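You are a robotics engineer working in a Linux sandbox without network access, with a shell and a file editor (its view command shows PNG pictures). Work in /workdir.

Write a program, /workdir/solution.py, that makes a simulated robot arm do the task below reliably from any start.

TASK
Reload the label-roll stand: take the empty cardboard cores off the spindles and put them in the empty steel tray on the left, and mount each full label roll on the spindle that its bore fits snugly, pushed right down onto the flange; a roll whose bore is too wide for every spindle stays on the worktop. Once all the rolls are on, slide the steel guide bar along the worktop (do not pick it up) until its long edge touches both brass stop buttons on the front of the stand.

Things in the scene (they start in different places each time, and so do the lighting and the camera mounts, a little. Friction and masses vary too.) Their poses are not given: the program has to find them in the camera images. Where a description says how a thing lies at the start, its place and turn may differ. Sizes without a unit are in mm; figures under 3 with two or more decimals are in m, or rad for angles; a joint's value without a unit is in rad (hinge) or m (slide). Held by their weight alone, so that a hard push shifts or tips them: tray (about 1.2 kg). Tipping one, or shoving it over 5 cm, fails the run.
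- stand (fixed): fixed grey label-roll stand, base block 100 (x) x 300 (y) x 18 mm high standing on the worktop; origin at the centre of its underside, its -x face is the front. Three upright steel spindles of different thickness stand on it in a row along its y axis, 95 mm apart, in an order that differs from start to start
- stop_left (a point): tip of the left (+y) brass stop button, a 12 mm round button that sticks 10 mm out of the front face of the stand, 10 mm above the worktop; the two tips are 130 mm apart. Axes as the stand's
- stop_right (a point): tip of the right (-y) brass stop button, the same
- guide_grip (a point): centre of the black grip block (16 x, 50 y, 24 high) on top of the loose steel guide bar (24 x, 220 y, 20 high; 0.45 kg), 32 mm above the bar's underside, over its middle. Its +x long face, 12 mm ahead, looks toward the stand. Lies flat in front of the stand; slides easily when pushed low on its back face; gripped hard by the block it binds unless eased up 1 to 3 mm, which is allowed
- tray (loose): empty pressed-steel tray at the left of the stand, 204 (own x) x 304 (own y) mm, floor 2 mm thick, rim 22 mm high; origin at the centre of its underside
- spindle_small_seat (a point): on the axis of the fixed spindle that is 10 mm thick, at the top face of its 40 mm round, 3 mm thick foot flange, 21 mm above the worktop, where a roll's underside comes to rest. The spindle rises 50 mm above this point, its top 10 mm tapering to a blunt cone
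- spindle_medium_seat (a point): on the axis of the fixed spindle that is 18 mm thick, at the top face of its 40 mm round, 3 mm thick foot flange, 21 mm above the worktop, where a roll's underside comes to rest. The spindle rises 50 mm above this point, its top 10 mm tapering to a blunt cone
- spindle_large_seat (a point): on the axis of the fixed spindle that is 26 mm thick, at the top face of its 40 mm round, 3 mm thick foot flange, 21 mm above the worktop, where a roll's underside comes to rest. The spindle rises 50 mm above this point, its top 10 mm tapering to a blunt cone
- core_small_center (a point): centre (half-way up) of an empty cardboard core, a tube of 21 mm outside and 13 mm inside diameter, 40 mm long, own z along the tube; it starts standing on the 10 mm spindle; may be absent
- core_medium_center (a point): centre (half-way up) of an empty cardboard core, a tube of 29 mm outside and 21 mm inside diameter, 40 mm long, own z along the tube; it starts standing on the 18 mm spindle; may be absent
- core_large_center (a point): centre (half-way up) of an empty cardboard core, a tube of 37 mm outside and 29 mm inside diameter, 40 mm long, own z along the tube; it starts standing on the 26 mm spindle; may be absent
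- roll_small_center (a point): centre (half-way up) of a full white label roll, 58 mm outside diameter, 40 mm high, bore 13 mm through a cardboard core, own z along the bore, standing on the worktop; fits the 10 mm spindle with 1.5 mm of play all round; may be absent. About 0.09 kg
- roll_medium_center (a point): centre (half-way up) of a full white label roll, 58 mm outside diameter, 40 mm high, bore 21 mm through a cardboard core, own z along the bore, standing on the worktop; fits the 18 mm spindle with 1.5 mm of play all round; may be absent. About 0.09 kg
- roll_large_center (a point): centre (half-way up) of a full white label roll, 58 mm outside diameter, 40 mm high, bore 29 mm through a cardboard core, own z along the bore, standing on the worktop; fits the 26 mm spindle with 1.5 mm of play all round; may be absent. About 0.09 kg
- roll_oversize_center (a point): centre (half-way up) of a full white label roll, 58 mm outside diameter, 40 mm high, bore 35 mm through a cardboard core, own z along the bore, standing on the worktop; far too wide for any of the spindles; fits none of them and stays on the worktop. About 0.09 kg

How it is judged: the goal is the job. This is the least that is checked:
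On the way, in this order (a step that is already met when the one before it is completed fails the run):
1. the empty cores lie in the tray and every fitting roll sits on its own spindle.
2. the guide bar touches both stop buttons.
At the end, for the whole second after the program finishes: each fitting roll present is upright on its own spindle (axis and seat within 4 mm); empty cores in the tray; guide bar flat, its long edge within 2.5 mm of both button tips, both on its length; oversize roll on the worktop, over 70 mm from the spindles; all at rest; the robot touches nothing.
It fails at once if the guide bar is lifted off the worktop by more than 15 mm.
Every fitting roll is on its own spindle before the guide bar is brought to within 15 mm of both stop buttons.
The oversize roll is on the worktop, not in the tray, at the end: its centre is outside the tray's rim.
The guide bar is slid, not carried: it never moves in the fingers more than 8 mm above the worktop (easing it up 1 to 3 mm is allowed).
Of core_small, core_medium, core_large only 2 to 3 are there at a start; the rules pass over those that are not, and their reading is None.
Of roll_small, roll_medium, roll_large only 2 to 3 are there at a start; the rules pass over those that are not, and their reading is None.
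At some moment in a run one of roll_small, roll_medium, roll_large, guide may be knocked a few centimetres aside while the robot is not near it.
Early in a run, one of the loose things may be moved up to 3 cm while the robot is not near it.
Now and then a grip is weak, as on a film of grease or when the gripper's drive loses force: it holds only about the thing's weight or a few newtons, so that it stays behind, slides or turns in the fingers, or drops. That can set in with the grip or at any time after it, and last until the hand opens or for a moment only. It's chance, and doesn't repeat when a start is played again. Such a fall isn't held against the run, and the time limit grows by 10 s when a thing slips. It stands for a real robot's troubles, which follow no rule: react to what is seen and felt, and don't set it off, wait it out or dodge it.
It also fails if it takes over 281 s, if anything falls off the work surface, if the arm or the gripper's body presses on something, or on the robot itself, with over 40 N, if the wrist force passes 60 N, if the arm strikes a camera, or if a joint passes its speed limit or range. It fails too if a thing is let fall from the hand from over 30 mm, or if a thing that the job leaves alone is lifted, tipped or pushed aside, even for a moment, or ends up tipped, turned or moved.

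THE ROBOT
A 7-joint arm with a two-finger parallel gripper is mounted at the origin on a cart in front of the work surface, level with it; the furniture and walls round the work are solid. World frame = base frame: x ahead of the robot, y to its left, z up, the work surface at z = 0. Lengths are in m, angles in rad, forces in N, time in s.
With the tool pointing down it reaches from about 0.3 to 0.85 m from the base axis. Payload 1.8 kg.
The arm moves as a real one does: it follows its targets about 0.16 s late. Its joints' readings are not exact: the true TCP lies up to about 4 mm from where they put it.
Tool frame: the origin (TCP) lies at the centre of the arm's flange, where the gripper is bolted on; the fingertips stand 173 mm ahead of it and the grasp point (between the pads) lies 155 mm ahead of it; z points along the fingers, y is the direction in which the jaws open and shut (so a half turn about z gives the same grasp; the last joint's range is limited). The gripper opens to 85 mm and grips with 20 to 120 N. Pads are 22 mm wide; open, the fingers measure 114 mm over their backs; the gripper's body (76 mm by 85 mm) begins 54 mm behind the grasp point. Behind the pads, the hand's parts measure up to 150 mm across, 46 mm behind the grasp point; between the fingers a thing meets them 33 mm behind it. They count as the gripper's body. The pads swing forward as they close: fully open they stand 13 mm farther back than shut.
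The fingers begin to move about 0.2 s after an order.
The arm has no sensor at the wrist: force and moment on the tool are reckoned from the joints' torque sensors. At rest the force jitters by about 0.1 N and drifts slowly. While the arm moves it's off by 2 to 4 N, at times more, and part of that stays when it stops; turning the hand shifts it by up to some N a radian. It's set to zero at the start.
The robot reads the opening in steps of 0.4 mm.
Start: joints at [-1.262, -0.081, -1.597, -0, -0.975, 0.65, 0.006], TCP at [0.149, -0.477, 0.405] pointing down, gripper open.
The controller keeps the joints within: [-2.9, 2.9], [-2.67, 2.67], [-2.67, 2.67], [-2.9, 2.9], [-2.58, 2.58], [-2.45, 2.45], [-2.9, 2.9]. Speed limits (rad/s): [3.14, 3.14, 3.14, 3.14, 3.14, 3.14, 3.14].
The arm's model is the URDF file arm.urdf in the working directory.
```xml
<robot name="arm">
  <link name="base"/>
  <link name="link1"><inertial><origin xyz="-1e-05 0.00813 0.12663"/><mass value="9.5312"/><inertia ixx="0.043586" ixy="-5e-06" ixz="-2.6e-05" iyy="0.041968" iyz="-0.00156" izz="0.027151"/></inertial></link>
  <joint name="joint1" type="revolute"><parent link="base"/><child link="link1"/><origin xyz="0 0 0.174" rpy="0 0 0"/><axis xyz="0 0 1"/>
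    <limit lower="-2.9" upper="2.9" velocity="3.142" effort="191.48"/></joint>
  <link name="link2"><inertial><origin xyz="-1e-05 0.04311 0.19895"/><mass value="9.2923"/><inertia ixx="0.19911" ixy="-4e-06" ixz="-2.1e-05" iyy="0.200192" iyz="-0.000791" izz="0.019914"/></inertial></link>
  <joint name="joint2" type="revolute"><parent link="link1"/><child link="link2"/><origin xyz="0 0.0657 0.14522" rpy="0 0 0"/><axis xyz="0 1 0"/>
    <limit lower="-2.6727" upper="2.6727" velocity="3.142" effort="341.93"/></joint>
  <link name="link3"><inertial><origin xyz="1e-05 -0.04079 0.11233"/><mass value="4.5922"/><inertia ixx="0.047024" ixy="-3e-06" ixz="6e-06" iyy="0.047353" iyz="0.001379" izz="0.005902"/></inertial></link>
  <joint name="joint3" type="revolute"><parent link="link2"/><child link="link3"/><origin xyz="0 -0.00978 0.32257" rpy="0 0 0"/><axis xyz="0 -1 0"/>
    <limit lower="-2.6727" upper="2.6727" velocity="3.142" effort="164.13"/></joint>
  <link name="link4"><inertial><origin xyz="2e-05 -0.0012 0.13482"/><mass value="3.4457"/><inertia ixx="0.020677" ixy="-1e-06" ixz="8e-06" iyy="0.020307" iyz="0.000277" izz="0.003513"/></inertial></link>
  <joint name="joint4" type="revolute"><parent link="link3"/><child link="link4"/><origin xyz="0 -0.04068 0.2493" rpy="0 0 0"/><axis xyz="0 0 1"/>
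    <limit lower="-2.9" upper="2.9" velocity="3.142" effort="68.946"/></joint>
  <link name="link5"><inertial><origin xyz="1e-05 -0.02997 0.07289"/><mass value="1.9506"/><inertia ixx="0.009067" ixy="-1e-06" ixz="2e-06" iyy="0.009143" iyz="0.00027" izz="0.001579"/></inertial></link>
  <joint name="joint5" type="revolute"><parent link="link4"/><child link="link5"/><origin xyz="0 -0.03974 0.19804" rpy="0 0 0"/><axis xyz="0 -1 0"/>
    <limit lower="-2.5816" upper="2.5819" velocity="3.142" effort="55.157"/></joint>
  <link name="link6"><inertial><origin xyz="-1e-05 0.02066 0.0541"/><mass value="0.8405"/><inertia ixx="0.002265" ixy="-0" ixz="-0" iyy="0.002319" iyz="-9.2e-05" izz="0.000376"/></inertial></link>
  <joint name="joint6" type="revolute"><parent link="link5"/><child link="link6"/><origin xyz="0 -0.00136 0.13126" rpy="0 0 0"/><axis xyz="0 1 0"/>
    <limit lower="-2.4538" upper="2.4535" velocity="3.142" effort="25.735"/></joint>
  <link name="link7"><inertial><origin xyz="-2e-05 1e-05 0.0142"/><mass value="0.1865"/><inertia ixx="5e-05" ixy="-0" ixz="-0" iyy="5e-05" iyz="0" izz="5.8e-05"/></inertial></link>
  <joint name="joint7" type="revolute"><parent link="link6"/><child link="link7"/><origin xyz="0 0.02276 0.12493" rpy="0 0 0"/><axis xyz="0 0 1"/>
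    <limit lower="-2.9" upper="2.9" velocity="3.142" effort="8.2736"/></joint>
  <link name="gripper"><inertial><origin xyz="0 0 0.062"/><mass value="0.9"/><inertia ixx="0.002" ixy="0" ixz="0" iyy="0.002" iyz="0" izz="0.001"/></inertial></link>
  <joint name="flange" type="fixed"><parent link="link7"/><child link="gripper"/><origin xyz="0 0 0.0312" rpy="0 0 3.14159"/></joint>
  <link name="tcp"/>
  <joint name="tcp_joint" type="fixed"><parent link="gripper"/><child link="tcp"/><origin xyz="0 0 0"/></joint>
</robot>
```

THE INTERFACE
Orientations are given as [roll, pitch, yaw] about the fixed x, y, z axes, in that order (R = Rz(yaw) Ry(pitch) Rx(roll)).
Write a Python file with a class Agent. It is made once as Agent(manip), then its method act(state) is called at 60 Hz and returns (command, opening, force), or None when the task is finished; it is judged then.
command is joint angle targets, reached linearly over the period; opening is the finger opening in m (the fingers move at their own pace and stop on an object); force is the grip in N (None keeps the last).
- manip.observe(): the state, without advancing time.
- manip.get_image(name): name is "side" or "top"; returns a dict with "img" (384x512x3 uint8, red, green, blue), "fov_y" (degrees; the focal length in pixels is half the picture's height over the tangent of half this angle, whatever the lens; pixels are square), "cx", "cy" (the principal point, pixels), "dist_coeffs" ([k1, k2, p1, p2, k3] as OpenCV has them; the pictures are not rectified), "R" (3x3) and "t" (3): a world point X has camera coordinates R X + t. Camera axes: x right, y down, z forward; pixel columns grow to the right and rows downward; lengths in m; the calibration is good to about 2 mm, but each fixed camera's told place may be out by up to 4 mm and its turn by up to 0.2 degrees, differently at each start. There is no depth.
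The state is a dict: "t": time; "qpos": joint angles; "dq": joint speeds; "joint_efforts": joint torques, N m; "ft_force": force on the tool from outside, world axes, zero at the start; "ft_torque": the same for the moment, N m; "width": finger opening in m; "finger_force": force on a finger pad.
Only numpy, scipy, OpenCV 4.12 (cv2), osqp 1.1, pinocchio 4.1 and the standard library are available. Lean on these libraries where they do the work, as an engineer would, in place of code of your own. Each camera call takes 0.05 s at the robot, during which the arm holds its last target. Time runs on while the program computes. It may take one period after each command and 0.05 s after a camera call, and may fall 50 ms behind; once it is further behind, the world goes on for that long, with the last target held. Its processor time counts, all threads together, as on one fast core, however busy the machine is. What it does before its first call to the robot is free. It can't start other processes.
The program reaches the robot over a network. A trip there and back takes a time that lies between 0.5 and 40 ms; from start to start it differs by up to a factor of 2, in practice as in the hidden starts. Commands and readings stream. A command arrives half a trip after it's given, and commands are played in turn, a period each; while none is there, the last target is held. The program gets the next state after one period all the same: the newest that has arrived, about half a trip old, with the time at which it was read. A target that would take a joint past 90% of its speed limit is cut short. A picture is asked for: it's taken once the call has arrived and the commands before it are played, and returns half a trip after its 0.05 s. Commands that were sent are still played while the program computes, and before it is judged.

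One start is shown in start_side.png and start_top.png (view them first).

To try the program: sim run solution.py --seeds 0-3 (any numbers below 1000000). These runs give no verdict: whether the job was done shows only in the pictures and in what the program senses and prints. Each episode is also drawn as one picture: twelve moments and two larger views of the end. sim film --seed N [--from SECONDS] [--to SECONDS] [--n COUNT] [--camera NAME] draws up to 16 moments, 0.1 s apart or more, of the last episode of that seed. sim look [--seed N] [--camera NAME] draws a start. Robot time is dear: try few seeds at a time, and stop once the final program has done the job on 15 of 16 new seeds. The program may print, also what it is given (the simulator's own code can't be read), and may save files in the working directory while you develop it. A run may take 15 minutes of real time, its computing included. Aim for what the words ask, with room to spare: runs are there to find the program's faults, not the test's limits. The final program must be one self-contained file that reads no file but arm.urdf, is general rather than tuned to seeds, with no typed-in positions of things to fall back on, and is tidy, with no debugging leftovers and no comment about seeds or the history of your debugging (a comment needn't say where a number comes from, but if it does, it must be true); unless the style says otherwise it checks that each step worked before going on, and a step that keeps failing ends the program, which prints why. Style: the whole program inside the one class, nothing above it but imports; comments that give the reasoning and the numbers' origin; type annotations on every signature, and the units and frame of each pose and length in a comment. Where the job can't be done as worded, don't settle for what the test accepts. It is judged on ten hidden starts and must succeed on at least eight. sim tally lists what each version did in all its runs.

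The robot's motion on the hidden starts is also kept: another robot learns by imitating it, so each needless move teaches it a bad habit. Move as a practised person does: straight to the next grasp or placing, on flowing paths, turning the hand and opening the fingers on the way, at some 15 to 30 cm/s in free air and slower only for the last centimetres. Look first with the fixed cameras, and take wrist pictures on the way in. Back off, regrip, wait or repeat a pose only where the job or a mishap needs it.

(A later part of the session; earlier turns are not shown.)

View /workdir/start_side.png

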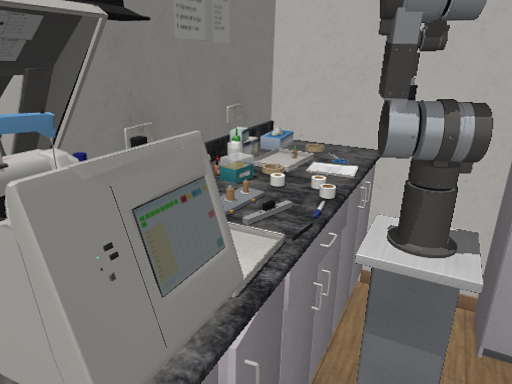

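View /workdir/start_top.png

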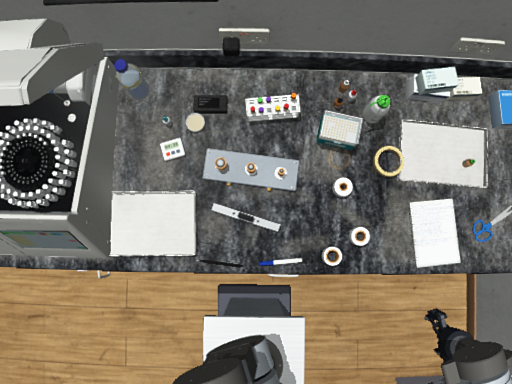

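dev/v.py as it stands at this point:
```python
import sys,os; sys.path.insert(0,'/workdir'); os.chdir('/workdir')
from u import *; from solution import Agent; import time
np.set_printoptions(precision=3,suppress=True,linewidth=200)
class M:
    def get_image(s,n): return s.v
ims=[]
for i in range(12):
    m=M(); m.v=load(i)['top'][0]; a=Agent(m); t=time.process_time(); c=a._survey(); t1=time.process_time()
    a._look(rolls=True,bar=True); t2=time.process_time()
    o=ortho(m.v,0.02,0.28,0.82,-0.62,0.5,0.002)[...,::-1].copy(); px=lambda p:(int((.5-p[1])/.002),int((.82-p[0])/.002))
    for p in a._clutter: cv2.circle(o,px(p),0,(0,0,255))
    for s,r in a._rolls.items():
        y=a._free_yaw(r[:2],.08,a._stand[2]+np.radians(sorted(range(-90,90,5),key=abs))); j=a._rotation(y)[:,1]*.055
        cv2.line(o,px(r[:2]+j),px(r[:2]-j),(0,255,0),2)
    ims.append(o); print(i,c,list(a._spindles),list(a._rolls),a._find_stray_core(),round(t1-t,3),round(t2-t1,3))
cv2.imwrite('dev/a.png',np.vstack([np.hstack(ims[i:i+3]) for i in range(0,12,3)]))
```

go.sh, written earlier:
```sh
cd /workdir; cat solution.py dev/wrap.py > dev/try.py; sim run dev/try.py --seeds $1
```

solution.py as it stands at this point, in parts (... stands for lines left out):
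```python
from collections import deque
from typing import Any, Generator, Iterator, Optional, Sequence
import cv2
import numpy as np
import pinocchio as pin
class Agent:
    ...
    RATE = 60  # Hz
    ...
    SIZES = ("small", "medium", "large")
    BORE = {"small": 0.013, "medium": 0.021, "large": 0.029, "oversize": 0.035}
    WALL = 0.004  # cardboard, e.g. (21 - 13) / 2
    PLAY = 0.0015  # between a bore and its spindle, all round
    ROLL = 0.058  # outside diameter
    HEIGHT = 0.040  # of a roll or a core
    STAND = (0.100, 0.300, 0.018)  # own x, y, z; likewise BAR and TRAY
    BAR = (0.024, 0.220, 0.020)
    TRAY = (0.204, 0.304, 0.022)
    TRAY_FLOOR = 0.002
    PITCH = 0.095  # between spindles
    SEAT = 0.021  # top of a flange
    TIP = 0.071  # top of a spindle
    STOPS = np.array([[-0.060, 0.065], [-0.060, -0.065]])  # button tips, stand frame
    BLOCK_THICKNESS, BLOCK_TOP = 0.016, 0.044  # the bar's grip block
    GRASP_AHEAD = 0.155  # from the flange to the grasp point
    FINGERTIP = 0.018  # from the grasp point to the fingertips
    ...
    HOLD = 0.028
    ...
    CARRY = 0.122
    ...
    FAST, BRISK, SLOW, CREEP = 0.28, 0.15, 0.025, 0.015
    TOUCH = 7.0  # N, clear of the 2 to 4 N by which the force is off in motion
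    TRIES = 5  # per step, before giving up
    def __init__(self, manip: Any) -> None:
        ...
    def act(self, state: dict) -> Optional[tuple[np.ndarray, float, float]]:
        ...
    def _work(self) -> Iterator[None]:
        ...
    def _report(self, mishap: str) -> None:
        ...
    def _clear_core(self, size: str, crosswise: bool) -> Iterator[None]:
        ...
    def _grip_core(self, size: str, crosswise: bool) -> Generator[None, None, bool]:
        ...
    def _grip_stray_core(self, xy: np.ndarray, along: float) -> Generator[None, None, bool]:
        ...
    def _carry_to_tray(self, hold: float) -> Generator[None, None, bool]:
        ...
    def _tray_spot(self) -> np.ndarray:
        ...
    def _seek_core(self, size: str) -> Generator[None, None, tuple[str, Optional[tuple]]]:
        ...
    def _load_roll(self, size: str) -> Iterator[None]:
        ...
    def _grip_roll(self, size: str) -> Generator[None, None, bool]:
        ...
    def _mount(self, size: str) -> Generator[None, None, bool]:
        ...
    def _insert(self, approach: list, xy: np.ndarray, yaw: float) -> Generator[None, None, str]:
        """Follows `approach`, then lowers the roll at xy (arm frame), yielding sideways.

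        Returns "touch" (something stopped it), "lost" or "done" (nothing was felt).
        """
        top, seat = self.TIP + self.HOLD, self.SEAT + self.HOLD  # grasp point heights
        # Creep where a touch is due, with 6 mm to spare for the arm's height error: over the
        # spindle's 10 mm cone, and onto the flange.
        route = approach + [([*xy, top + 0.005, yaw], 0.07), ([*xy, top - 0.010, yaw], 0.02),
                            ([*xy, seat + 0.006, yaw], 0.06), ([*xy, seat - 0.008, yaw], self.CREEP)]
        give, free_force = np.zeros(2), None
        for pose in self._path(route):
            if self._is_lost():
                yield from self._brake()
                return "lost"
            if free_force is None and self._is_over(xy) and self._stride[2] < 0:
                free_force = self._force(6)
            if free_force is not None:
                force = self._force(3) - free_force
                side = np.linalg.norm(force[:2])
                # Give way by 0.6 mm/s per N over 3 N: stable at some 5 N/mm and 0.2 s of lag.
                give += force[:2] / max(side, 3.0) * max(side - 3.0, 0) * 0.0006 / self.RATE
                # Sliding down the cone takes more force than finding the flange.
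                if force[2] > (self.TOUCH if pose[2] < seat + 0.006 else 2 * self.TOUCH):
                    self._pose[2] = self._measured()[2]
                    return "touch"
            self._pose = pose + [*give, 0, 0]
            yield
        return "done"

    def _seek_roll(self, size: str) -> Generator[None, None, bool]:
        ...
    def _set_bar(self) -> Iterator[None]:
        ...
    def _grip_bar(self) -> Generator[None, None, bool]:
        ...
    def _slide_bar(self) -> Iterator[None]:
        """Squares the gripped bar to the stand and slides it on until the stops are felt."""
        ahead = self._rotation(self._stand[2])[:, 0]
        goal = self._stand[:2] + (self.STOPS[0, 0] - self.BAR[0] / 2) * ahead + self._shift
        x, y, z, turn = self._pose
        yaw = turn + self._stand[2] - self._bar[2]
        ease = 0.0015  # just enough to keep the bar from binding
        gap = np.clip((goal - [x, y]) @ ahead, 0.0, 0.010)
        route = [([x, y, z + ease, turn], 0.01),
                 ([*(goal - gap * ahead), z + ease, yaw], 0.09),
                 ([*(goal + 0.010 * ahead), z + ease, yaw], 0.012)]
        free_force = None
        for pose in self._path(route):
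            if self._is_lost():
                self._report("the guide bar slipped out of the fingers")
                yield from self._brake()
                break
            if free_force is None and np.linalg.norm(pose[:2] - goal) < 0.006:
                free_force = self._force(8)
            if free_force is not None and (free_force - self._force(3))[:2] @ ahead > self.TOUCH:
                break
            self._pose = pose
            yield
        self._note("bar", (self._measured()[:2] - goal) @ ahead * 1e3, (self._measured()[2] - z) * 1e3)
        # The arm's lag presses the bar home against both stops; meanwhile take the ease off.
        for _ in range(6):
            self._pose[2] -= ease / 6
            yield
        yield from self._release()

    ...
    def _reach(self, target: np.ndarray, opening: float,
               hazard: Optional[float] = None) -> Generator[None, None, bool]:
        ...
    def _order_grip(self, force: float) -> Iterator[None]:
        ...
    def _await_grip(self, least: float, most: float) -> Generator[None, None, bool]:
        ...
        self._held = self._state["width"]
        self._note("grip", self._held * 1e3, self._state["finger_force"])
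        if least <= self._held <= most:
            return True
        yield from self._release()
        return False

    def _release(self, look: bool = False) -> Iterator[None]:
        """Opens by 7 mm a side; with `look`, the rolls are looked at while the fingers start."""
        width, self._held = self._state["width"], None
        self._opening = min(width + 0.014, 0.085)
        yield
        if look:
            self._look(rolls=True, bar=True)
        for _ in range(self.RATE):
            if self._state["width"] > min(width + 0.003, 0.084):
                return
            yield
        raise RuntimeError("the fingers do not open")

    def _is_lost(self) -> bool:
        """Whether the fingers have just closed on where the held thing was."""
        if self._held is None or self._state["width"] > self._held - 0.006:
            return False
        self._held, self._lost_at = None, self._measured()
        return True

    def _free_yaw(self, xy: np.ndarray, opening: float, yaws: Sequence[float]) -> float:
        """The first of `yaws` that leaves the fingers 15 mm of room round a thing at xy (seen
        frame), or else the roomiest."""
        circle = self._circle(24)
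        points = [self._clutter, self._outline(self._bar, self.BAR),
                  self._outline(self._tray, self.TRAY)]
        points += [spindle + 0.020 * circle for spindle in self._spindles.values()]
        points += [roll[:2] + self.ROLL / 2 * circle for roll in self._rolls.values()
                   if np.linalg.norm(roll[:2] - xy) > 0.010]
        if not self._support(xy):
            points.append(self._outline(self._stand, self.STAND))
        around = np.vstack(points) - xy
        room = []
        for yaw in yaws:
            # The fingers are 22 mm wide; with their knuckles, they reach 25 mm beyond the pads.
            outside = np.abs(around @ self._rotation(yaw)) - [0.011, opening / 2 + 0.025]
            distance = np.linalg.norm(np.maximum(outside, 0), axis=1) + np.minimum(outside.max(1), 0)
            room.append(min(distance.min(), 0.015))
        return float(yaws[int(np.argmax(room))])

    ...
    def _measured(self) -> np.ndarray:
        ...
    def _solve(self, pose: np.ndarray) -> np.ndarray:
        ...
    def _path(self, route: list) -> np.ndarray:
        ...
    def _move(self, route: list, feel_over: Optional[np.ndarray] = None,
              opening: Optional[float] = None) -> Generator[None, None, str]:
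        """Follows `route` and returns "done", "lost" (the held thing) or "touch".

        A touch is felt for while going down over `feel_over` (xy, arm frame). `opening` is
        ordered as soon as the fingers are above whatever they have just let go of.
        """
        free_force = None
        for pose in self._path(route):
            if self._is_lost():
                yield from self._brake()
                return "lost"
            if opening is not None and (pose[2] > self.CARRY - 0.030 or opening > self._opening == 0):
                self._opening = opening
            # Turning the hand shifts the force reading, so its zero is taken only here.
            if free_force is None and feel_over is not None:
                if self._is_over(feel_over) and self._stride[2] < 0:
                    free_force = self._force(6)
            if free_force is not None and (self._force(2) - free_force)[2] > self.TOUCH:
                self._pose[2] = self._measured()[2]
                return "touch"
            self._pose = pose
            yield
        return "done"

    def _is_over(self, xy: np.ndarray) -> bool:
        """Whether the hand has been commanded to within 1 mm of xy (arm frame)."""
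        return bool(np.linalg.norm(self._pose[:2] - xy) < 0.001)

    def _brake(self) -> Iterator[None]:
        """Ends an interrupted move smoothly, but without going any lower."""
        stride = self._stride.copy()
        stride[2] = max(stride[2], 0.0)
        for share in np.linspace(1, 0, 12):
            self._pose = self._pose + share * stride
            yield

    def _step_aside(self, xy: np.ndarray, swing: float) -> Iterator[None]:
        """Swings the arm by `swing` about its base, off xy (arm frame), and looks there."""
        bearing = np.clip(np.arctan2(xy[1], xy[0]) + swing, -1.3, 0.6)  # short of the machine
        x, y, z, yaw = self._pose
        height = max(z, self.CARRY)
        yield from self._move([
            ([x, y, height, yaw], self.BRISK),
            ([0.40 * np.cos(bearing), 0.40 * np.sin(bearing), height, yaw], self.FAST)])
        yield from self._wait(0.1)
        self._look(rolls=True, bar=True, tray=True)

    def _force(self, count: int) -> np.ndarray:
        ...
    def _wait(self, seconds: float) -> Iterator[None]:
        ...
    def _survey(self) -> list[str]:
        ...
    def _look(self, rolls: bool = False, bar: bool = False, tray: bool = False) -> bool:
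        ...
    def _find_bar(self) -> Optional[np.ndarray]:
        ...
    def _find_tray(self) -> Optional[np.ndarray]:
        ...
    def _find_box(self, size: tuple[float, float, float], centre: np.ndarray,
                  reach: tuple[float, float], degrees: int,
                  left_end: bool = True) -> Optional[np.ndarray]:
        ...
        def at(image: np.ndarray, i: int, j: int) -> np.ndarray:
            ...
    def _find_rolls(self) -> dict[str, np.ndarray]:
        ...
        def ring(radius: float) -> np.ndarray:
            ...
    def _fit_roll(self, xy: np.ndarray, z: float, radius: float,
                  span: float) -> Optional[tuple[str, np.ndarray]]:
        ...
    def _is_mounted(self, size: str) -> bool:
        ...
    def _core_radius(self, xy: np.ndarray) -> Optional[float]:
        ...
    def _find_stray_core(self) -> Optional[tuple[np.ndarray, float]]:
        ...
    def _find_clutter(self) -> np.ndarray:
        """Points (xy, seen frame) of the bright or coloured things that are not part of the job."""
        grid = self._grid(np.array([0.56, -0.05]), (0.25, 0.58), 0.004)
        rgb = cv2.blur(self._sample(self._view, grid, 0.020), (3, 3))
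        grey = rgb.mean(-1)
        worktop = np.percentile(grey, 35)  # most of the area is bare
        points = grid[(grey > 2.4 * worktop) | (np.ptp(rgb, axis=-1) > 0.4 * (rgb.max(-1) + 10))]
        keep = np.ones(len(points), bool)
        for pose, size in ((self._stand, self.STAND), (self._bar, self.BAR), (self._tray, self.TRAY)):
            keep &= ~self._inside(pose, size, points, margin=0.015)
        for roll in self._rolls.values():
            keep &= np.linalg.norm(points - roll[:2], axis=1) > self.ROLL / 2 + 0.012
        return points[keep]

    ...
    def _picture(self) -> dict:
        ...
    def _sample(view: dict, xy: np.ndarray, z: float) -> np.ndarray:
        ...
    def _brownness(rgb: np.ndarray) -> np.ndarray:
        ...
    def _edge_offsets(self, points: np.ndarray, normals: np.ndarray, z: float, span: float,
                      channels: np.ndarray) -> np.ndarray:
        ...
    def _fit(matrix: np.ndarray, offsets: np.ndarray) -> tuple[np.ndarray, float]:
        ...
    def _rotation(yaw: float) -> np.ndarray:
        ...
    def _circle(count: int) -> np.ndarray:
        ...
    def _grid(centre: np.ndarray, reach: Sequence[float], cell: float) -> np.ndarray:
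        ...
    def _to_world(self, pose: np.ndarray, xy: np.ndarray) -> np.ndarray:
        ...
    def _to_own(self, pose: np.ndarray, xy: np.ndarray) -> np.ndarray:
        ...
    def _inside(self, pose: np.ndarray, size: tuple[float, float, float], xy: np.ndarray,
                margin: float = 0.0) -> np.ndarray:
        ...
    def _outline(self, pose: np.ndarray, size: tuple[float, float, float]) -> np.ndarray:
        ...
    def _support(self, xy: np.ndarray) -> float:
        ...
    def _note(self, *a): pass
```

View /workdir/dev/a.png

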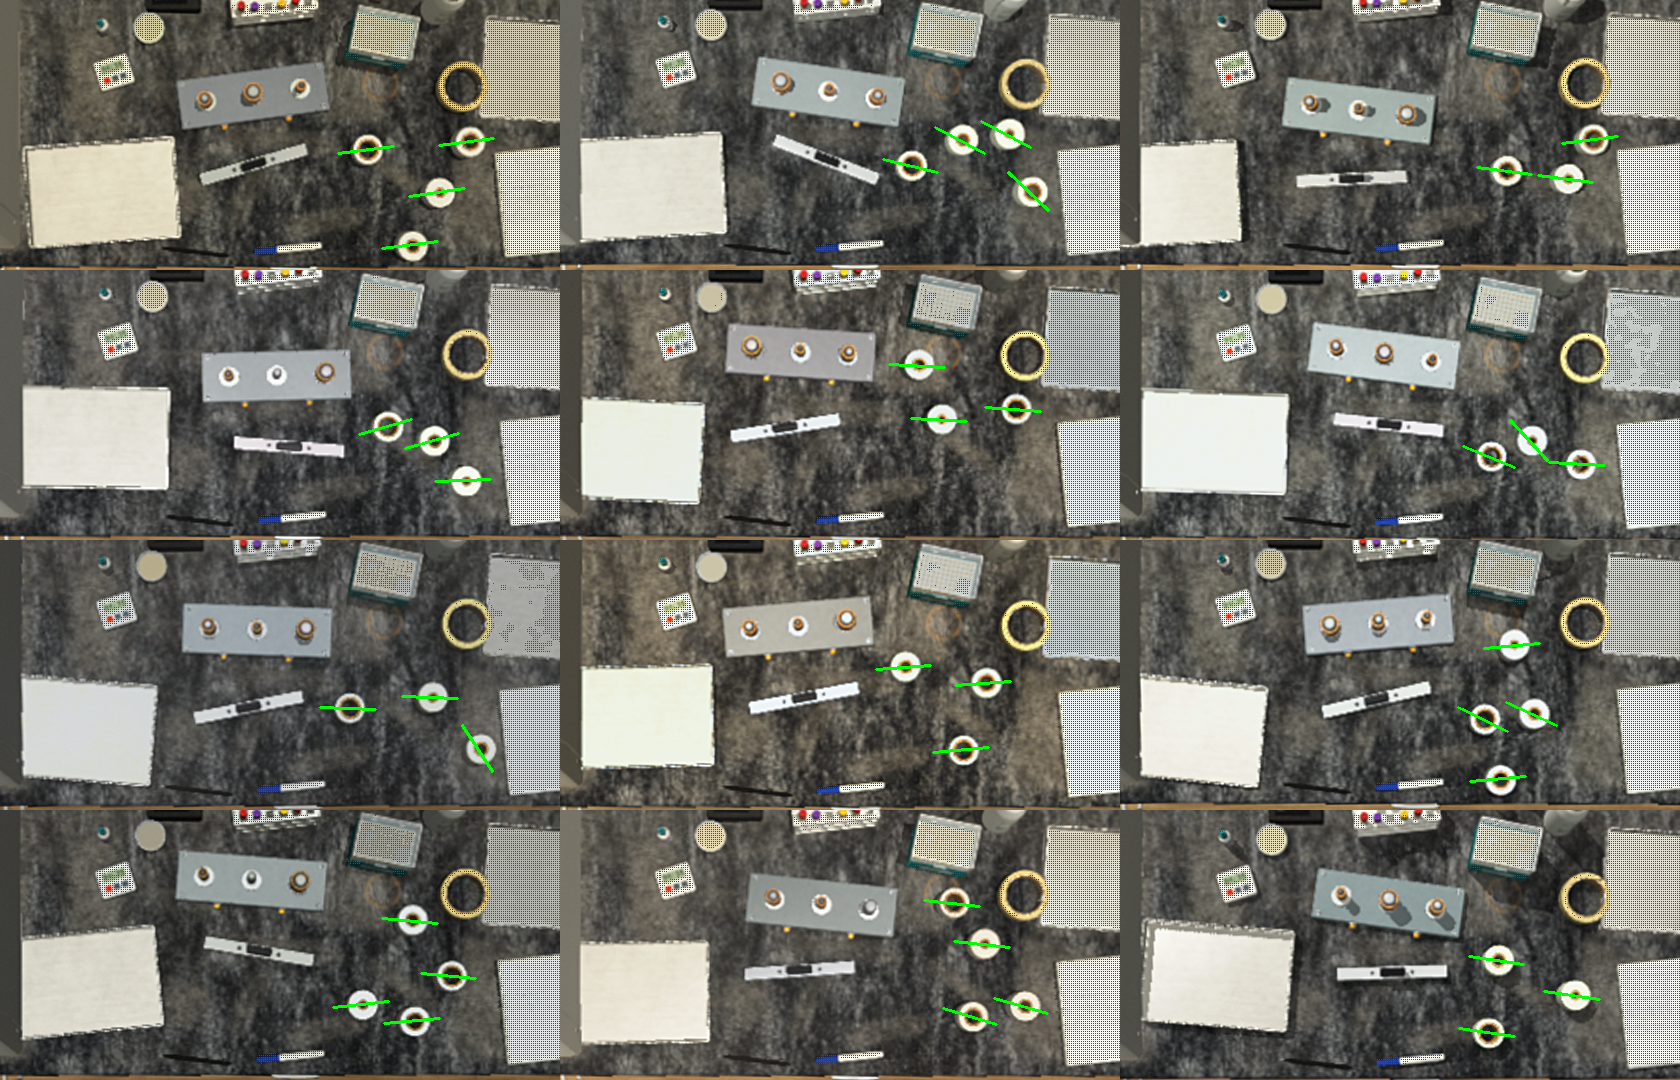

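```bash
cd /workdir; python3 - <<'E'
s=open('solution.py').read()
def rep(a,b,n=1):
    global s
    assert s.count(a)>=1,a
    if n: assert s.count(a)==n,(a,s.count(a))
    s=s.replace(a,b)
rep("(grey > 2.4 * worktop) | (np.ptp(rgb, axis=-1) > 0.4 * (rgb.max(-1) + 10))","(grey > 1.9 * worktop) | (np.ptp(rgb, axis=-1) > 0.3 * (rgb.max(-1) + 10))")
rep("(pose[2] > self.CARRY - 0.030 or opening > self._opening == 0)","pose[2] > self.CARRY - 0.030")
rep("yield from self._brake()\n                break","yield from self._after_loss()\n                return")
rep("self._brake()","self._after_loss()",0)
a=s.index("    def _brake(");b=s.index("    def _step_aside")
s=s[:a]+s[b:]
a=s.index("    def _is_lost(");b=s.index("    def _free_yaw")
s=s[:a]+'''    def _is_lost(self) -> bool:
        """Whether the fingers are closing on where the held thing was."""
        return self._held is not None and self._state["width"] < self._held - 0.006

    def _after_loss(self) -> Iterator[None]:
        """Brakes smoothly, without going any lower, and opens the empty hand."""
        opening, self._held = min(self._held + 0.020, 0.085), None
        self._lost_at = self._measured()
        stride = self._stride.copy()
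        stride[2] = max(stride[2], 0.0)
        for share in np.linspace(1, 0, 12):
            self._pose = self._pose + share * stride
            yield
        yield from self._open_to(opening, opening - 0.010)

'''+s[b:]
a=s.index("    def _release(");b=s.index("    def _is_lost")
s=s[:a]+'''    def _release(self, look: bool = False) -> Iterator[None]:
        """Opens by 7 mm a side; with `look`, rolls and bar are looked at as the fingers start."""
        width, self._held = self._state["width"], None
        self._opening = min(width + 0.014, 0.085)
        yield
        if look:
            self._look(rolls=True, bar=True)
        yield from self._open_to(self._opening, self._opening - 0.010)

    def _open_to(self, opening: float, enough: float) -> Iterator[None]:
        """Orders `opening` and waits until the fingers have got as far as `enough`."""
        self._opening = opening
        for _ in range(3 * self.RATE):
            yield
            if self._state["width"] > enough:
                return
        raise RuntimeError("the fingers do not open")

'''+s[b:]
open('solution.py','w').write(s)
E
cd dev; python3 v.py >/dev/null; cp a.png b.png; sh go.sh 2-5 | cut -c1-230
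```

View /workdir/dev/b.png

```text
seed 2: ran (47.29 s)
  peaks (forces smoothed over 0.04 s; joint_speed as a share of its limit): {'wrist_N': 38.07, 'joint_speed': 0.59}
  printed:
    0.0 survey [ 0.6    0.024 -0.123] ['medium', 'small', 'large'] {'large': array([ 0.478, -0.269,  0.   ]), 'small': array([ 0.462, -0.391,  0.   ]), 'oversize': array([ 0.54, -0.44,  0.  ])} [0.463 0.038 0.045] [0.433 0.415 0.0
    3.2 look False False [0.433 0.415 0.053]
    3.7 grip 35.154 21.381
    3.7 core large pull -0.1 drawn 0.04 w -1.846 [0.007 0.06 ]
    7.2 look {'large': array([ 0.478, -0.269,  0.   ]), 'small': array([ 0.462, -0.391,  0.   ]), 'oversize': array([ 0.54, -0.44,  0.  ])} [0.463 0.037 0.045] False
    10.3 look False False [0.433 0.414 0.056]
    10.8 grip 19.656 20.009
    10.8 core small pull 2.679 drawn 0.731 w -1.344 [-2.121  0.322]
    13.9 look {'large': array([ 0.478, -0.269,  0.   ]), 'small': array([ 0.462, -0.391,  0.   ]), 'oversize': array([ 0.54, -0.44,  0.  ])} [0.463 0.037 0.045] False
    16.6 look False False [0.433 0.415 0.06 ]
    17.1 grip 27.216 20.174
    17.1 core medium pull -0.69 drawn 0.059 w -1.784 [-2.128  0.268]
    20.2 look {'large': array([ 0.478, -0.269,  0.   ]), 'small': array([ 0.462, -0.391,  0.   ]), 'oversize': array([ 0.54, -0.44,  0.  ])} [0.463 0.037 0.043] False
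    25.1 look False [0.463 0.037 0.045] False
    25.5 grip 57.834 26.923
    30.1 seat small touch 0.694 [-0. -0.] -0.123
    30.2 look {'large': array([ 0.478, -0.27 ,  0.   ]), 'oversize': array([ 0.54, -0.44,  0.  ])} None False
    33.5 look False [0.463 0.038 0.045] False
    34.0 grip 56.322 26.715
    37.9 seat large touch 0.758 [0. 0.] -0.123
    37.9 look {'oversize': array([ 0.54, -0.44,  0.  ])} None False
    41.3 grip 15.498 30.315
    44.0 bar 0.575 0.748
    45.8 look False [ 0.529  0.035 -0.124] False
    45.8 gaps [0.28  0.423] [ 62.494 -67.506]
    45.8 mounted small ('small', array([0.714, 0.634]))
    45.8 mounted large ('large', array([0.496, 0.784]))
    Done at 45.8 s.
    log 600_23
seed 3: ran (41.27 s)
  peaks (forces smoothed over 0.04 s; joint_speed as a share of its limit): {'wrist_N': 37.83, 'joint_speed': 0.63}
  printed:
    0.0 survey [ 0.61  -0.052  0.025] ['small', 'large'] {'medium': array([ 0.478, -0.363,  0.   ]), 'small': array([ 0.399, -0.426,  0.   ]), 'oversize': array([ 0.506, -0.271,  0.   ])} [ 0.467 -0.077 -0.077] [ 0.485  0.316 -0.0
    3.1 look False False [ 0.485  0.316 -0.009]
    3.6 grip 35.154 22.789
    3.6 core large pull 7.026 drawn 1.602 w -1.846 [-0.074  2.982]
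    7.0 look {'medium': array([ 0.478, -0.363,  0.   ]), 'small': array([ 0.399, -0.426,  0.   ]), 'oversize': array([ 0.506, -0.271,  0.   ])} [ 0.467 -0.077 -0.077] False
    9.9 look False False [ 0.485  0.315 -0.009]
    10.4 grip 19.656 20.232
    10.4 core small pull -0.081 drawn -0.321 w -1.344 [0.727 3.001]
    13.4 look {'medium': array([ 0.478, -0.363,  0.   ]), 'small': array([ 0.399, -0.426,  0.   ]), 'oversize': array([ 0.506, -0.271,  0.   ])} [ 0.467 -0.077 -0.077] False
    18.1 look False [ 0.467 -0.077 -0.077] False
    18.6 grip 57.078 26.868
    23.5 seat small touch 0.756 [0. 0.] 0.025
    23.5 look {'medium': array([ 0.478, -0.363,  0.   ]), 'oversize': array([ 0.506, -0.271,  0.   ]), 'small': array([0.535, 0.218, 0.   ])} [ 0.467 -0.077 -0.077] False
    27.2 look False [ 0.467 -0.077 -0.077] False
    27.7 grip 56.7 26.677
    32.0 seat medium touch 0.645 [-0.  0.] 0.286
    32.0 look {'oversize': array([ 0.506, -0.271,  0.   ]), 'small': array([0.535, 0.218, 0.   ])} None False
    35.3 grip 15.498 31.296
    38.0 bar 1.017 0.733
    39.8 look False [ 0.538 -0.056  0.028] False
    39.8 gaps [0.412 0.043] [ 67.131 -62.869]
    39.8 mounted small ('small', array([ 0.314, -0.876]))
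    39.8 mounted medium ('medium', array([ 0.583, -0.99 ]))
    Done at 39.8 s.
    log 609_-51
seed 4: ran (46.55 s)
  peaks (forces smoothed over 0.04 s; joint_speed as a share of its limit): {'wrist_N': 36.8, 'joint_speed': 0.62}
  printed:
    0.0 survey [ 0.65  -0.027 -0.129] ['medium', 'large', 'small'] {'small': array([ 0.479, -0.318,  0.   ]), 'large': array([ 0.432, -0.414,  0.   ]), 'oversize': array([ 0.447, -0.238,  0.   ])} [ 0.511 -0.036 -0.113] [ 0.473  0
    3.2 look False False [ 0.473  0.315 -0.026]
    3.7 grip 19.656 20.44
    3.7 core small pull 0.259 drawn 0.016 w -1.344 [0.017 0.13 ]
    7.1 look {'small': array([ 0.47 , -0.302,  0.   ]), 'large': array([ 0.432, -0.414,  0.   ]), 'oversize': array([ 0.447, -0.238,  0.   ])} [ 0.511 -0.036 -0.113] False
    10.0 look False False [ 0.473  0.315 -0.026]
    10.5 grip 35.154 24.944
    10.5 core large pull -4.506 drawn -4.66 w -1.846 [ 5.891 -0.635]
    13.6 look {'small': array([ 0.47 , -0.302,  0.   ]), 'large': array([ 0.432, -0.414,  0.   ]), 'oversize': array([ 0.447, -0.238,  0.   ])} [ 0.511 -0.036 -0.113] False
    16.2 look False False [ 0.473  0.317 -0.026]
    16.7 grip 27.216 20.305
    16.7 core medium pull 1.071 drawn 0.217 w -1.784 [ 5.95  -0.175]
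    19.7 look {'small': array([ 0.47 , -0.302,  0.   ]), 'large': array([ 0.432, -0.414,  0.   ]), 'oversize': array([ 0.447, -0.238,  0.   ])} [ 0.511 -0.036 -0.113] False
    24.4 look False [ 0.511 -0.036 -0.113] False
    24.8 grip 57.456 27.0
    29.4 seat large touch 1.237 [0. 0.] -0.129
    29.4 look {'small': array([ 0.47 , -0.302,  0.   ]), 'oversize': array([ 0.447, -0.238,  0.   ]), 'medium': array([0.472, 0.218, 0.   ])} None False
    32.9 look False [ 0.511 -0.036 -0.113] False
    33.3 grip 56.322 26.834
    37.3 seat small touch 1.041 [-0. -0.] -0.653
    37.3 look {'oversize': array([ 0.447, -0.238,  0.   ]), 'medium': array([0.472, 0.218, 0.   ])} None False
    40.5 grip 15.498 31.09
    43.3 bar 1.196 0.851
    45.1 look False [ 0.578 -0.018 -0.131] False
    45.1 gaps [-0.386 -0.232] [ 65.274 -64.725]
    45.1 mounted large ('large', array([ 1.148, -0.454]))
    45.1 mounted small ('small', array([ 1.17 , -0.698]))
    Done at 45.1 s.
    log 649_-26
seed 5: ran (45.45 s)
  peaks (forces smoothed over 0.04 s; joint_speed as a share of its limit): {'wrist_N': 36.65, 'joint_speed': 0.63}
  printed:
    0.0 survey [ 0.656  0.02  -0.065] ['large', 'small', 'medium'] {'small': array([ 0.52 , -0.259,  0.   ]), 'oversize': array([ 0.541, -0.406,  0.   ]), 'medium': array([ 0.628, -0.214,  0.   ])} [0.505 0.051 0.157] [ 0.461  0.3
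    3.4 look False False [ 0.461  0.366 -0.064]
    3.9 grip 27.594 19.986
    3.9 core medium pull -1.317 drawn 0.017 w -1.406 [-0.028 -0.432]
    7.3 look {'small': array([ 0.52 , -0.259,  0.   ]), 'oversize': array([ 0.541, -0.406,  0.   ]), 'medium': array([ 0.628, -0.214,  0.   ])} [0.505 0.05  0.157] False
    10.3 look False False [ 0.461  0.367 -0.064]
    10.8 grip 19.656 21.117
    10.8 core small pull -0.272 drawn -0.842 w -1.344 [ 2.088 -0.57 ]
    13.8 look {'small': array([ 0.52 , -0.259,  0.   ]), 'oversize': array([ 0.541, -0.406,  0.   ]), 'medium': array([ 0.628, -0.214,  0.   ])} [0.505 0.05  0.157] False
    16.4 look False False None
    16.9 grip 35.154 21.377
    16.9 core large pull 0.457 drawn 0.123 w -1.846 [ 2.104 -0.336]
    20.0 look {'small': array([ 0.52 , -0.259,  0.   ]), 'oversize': array([ 0.541, -0.406,  0.   ]), 'medium': array([ 0.628, -0.214,  0.   ])} [0.505 0.051 0.157] False
    24.4 look False [0.505 0.05  0.157] False
    24.8 grip 57.456 26.966
    29.0 seat small touch 1.025 [0. 0.] -0.065
    29.0 look {'oversize': array([ 0.541, -0.406,  0.   ]), 'medium': array([ 0.628, -0.214,  0.   ]), 'small': array([0.507, 0.265, 0.   ]), 'large': array([0.456, 0.268, 0.   ])} None False
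    32.0 look False [0.505 0.051 0.158] False
    32.5 grip 56.7 26.868
    36.1 seat medium touch 0.59 [-0. -0.] 0.546
    36.1 look {'oversize': array([ 0.541, -0.406,  0.   ]), 'medium': array([0.507, 0.265, 0.   ]), 'large': array([0.456, 0.268, 0.   ])} None False
    39.4 grip 15.498 30.722
    42.2 bar 0.656 0.888
    44.0 look False [ 0.584  0.027 -0.065] False
    44.0 gaps [-0.224 -0.18 ] [ 62.756 -67.244]
    44.0 mounted small ('small', array([ 0.539, -0.903]))
    44.0 mounted medium ('medium', array([ 0.921, -0.46 ]))
    Done at 44.0 s.
    log 655_19
seed 2 drawn, picture: /workdir/pics/film_19_2.png
seed 3 drawn, picture: /workdir/pics/film_19_3.png
seed 4 drawn, picture: /workdir/pics/film_19_4.png
seed 5 drawn, picture: /workdir/pics/film_19_5.png
4 run
```

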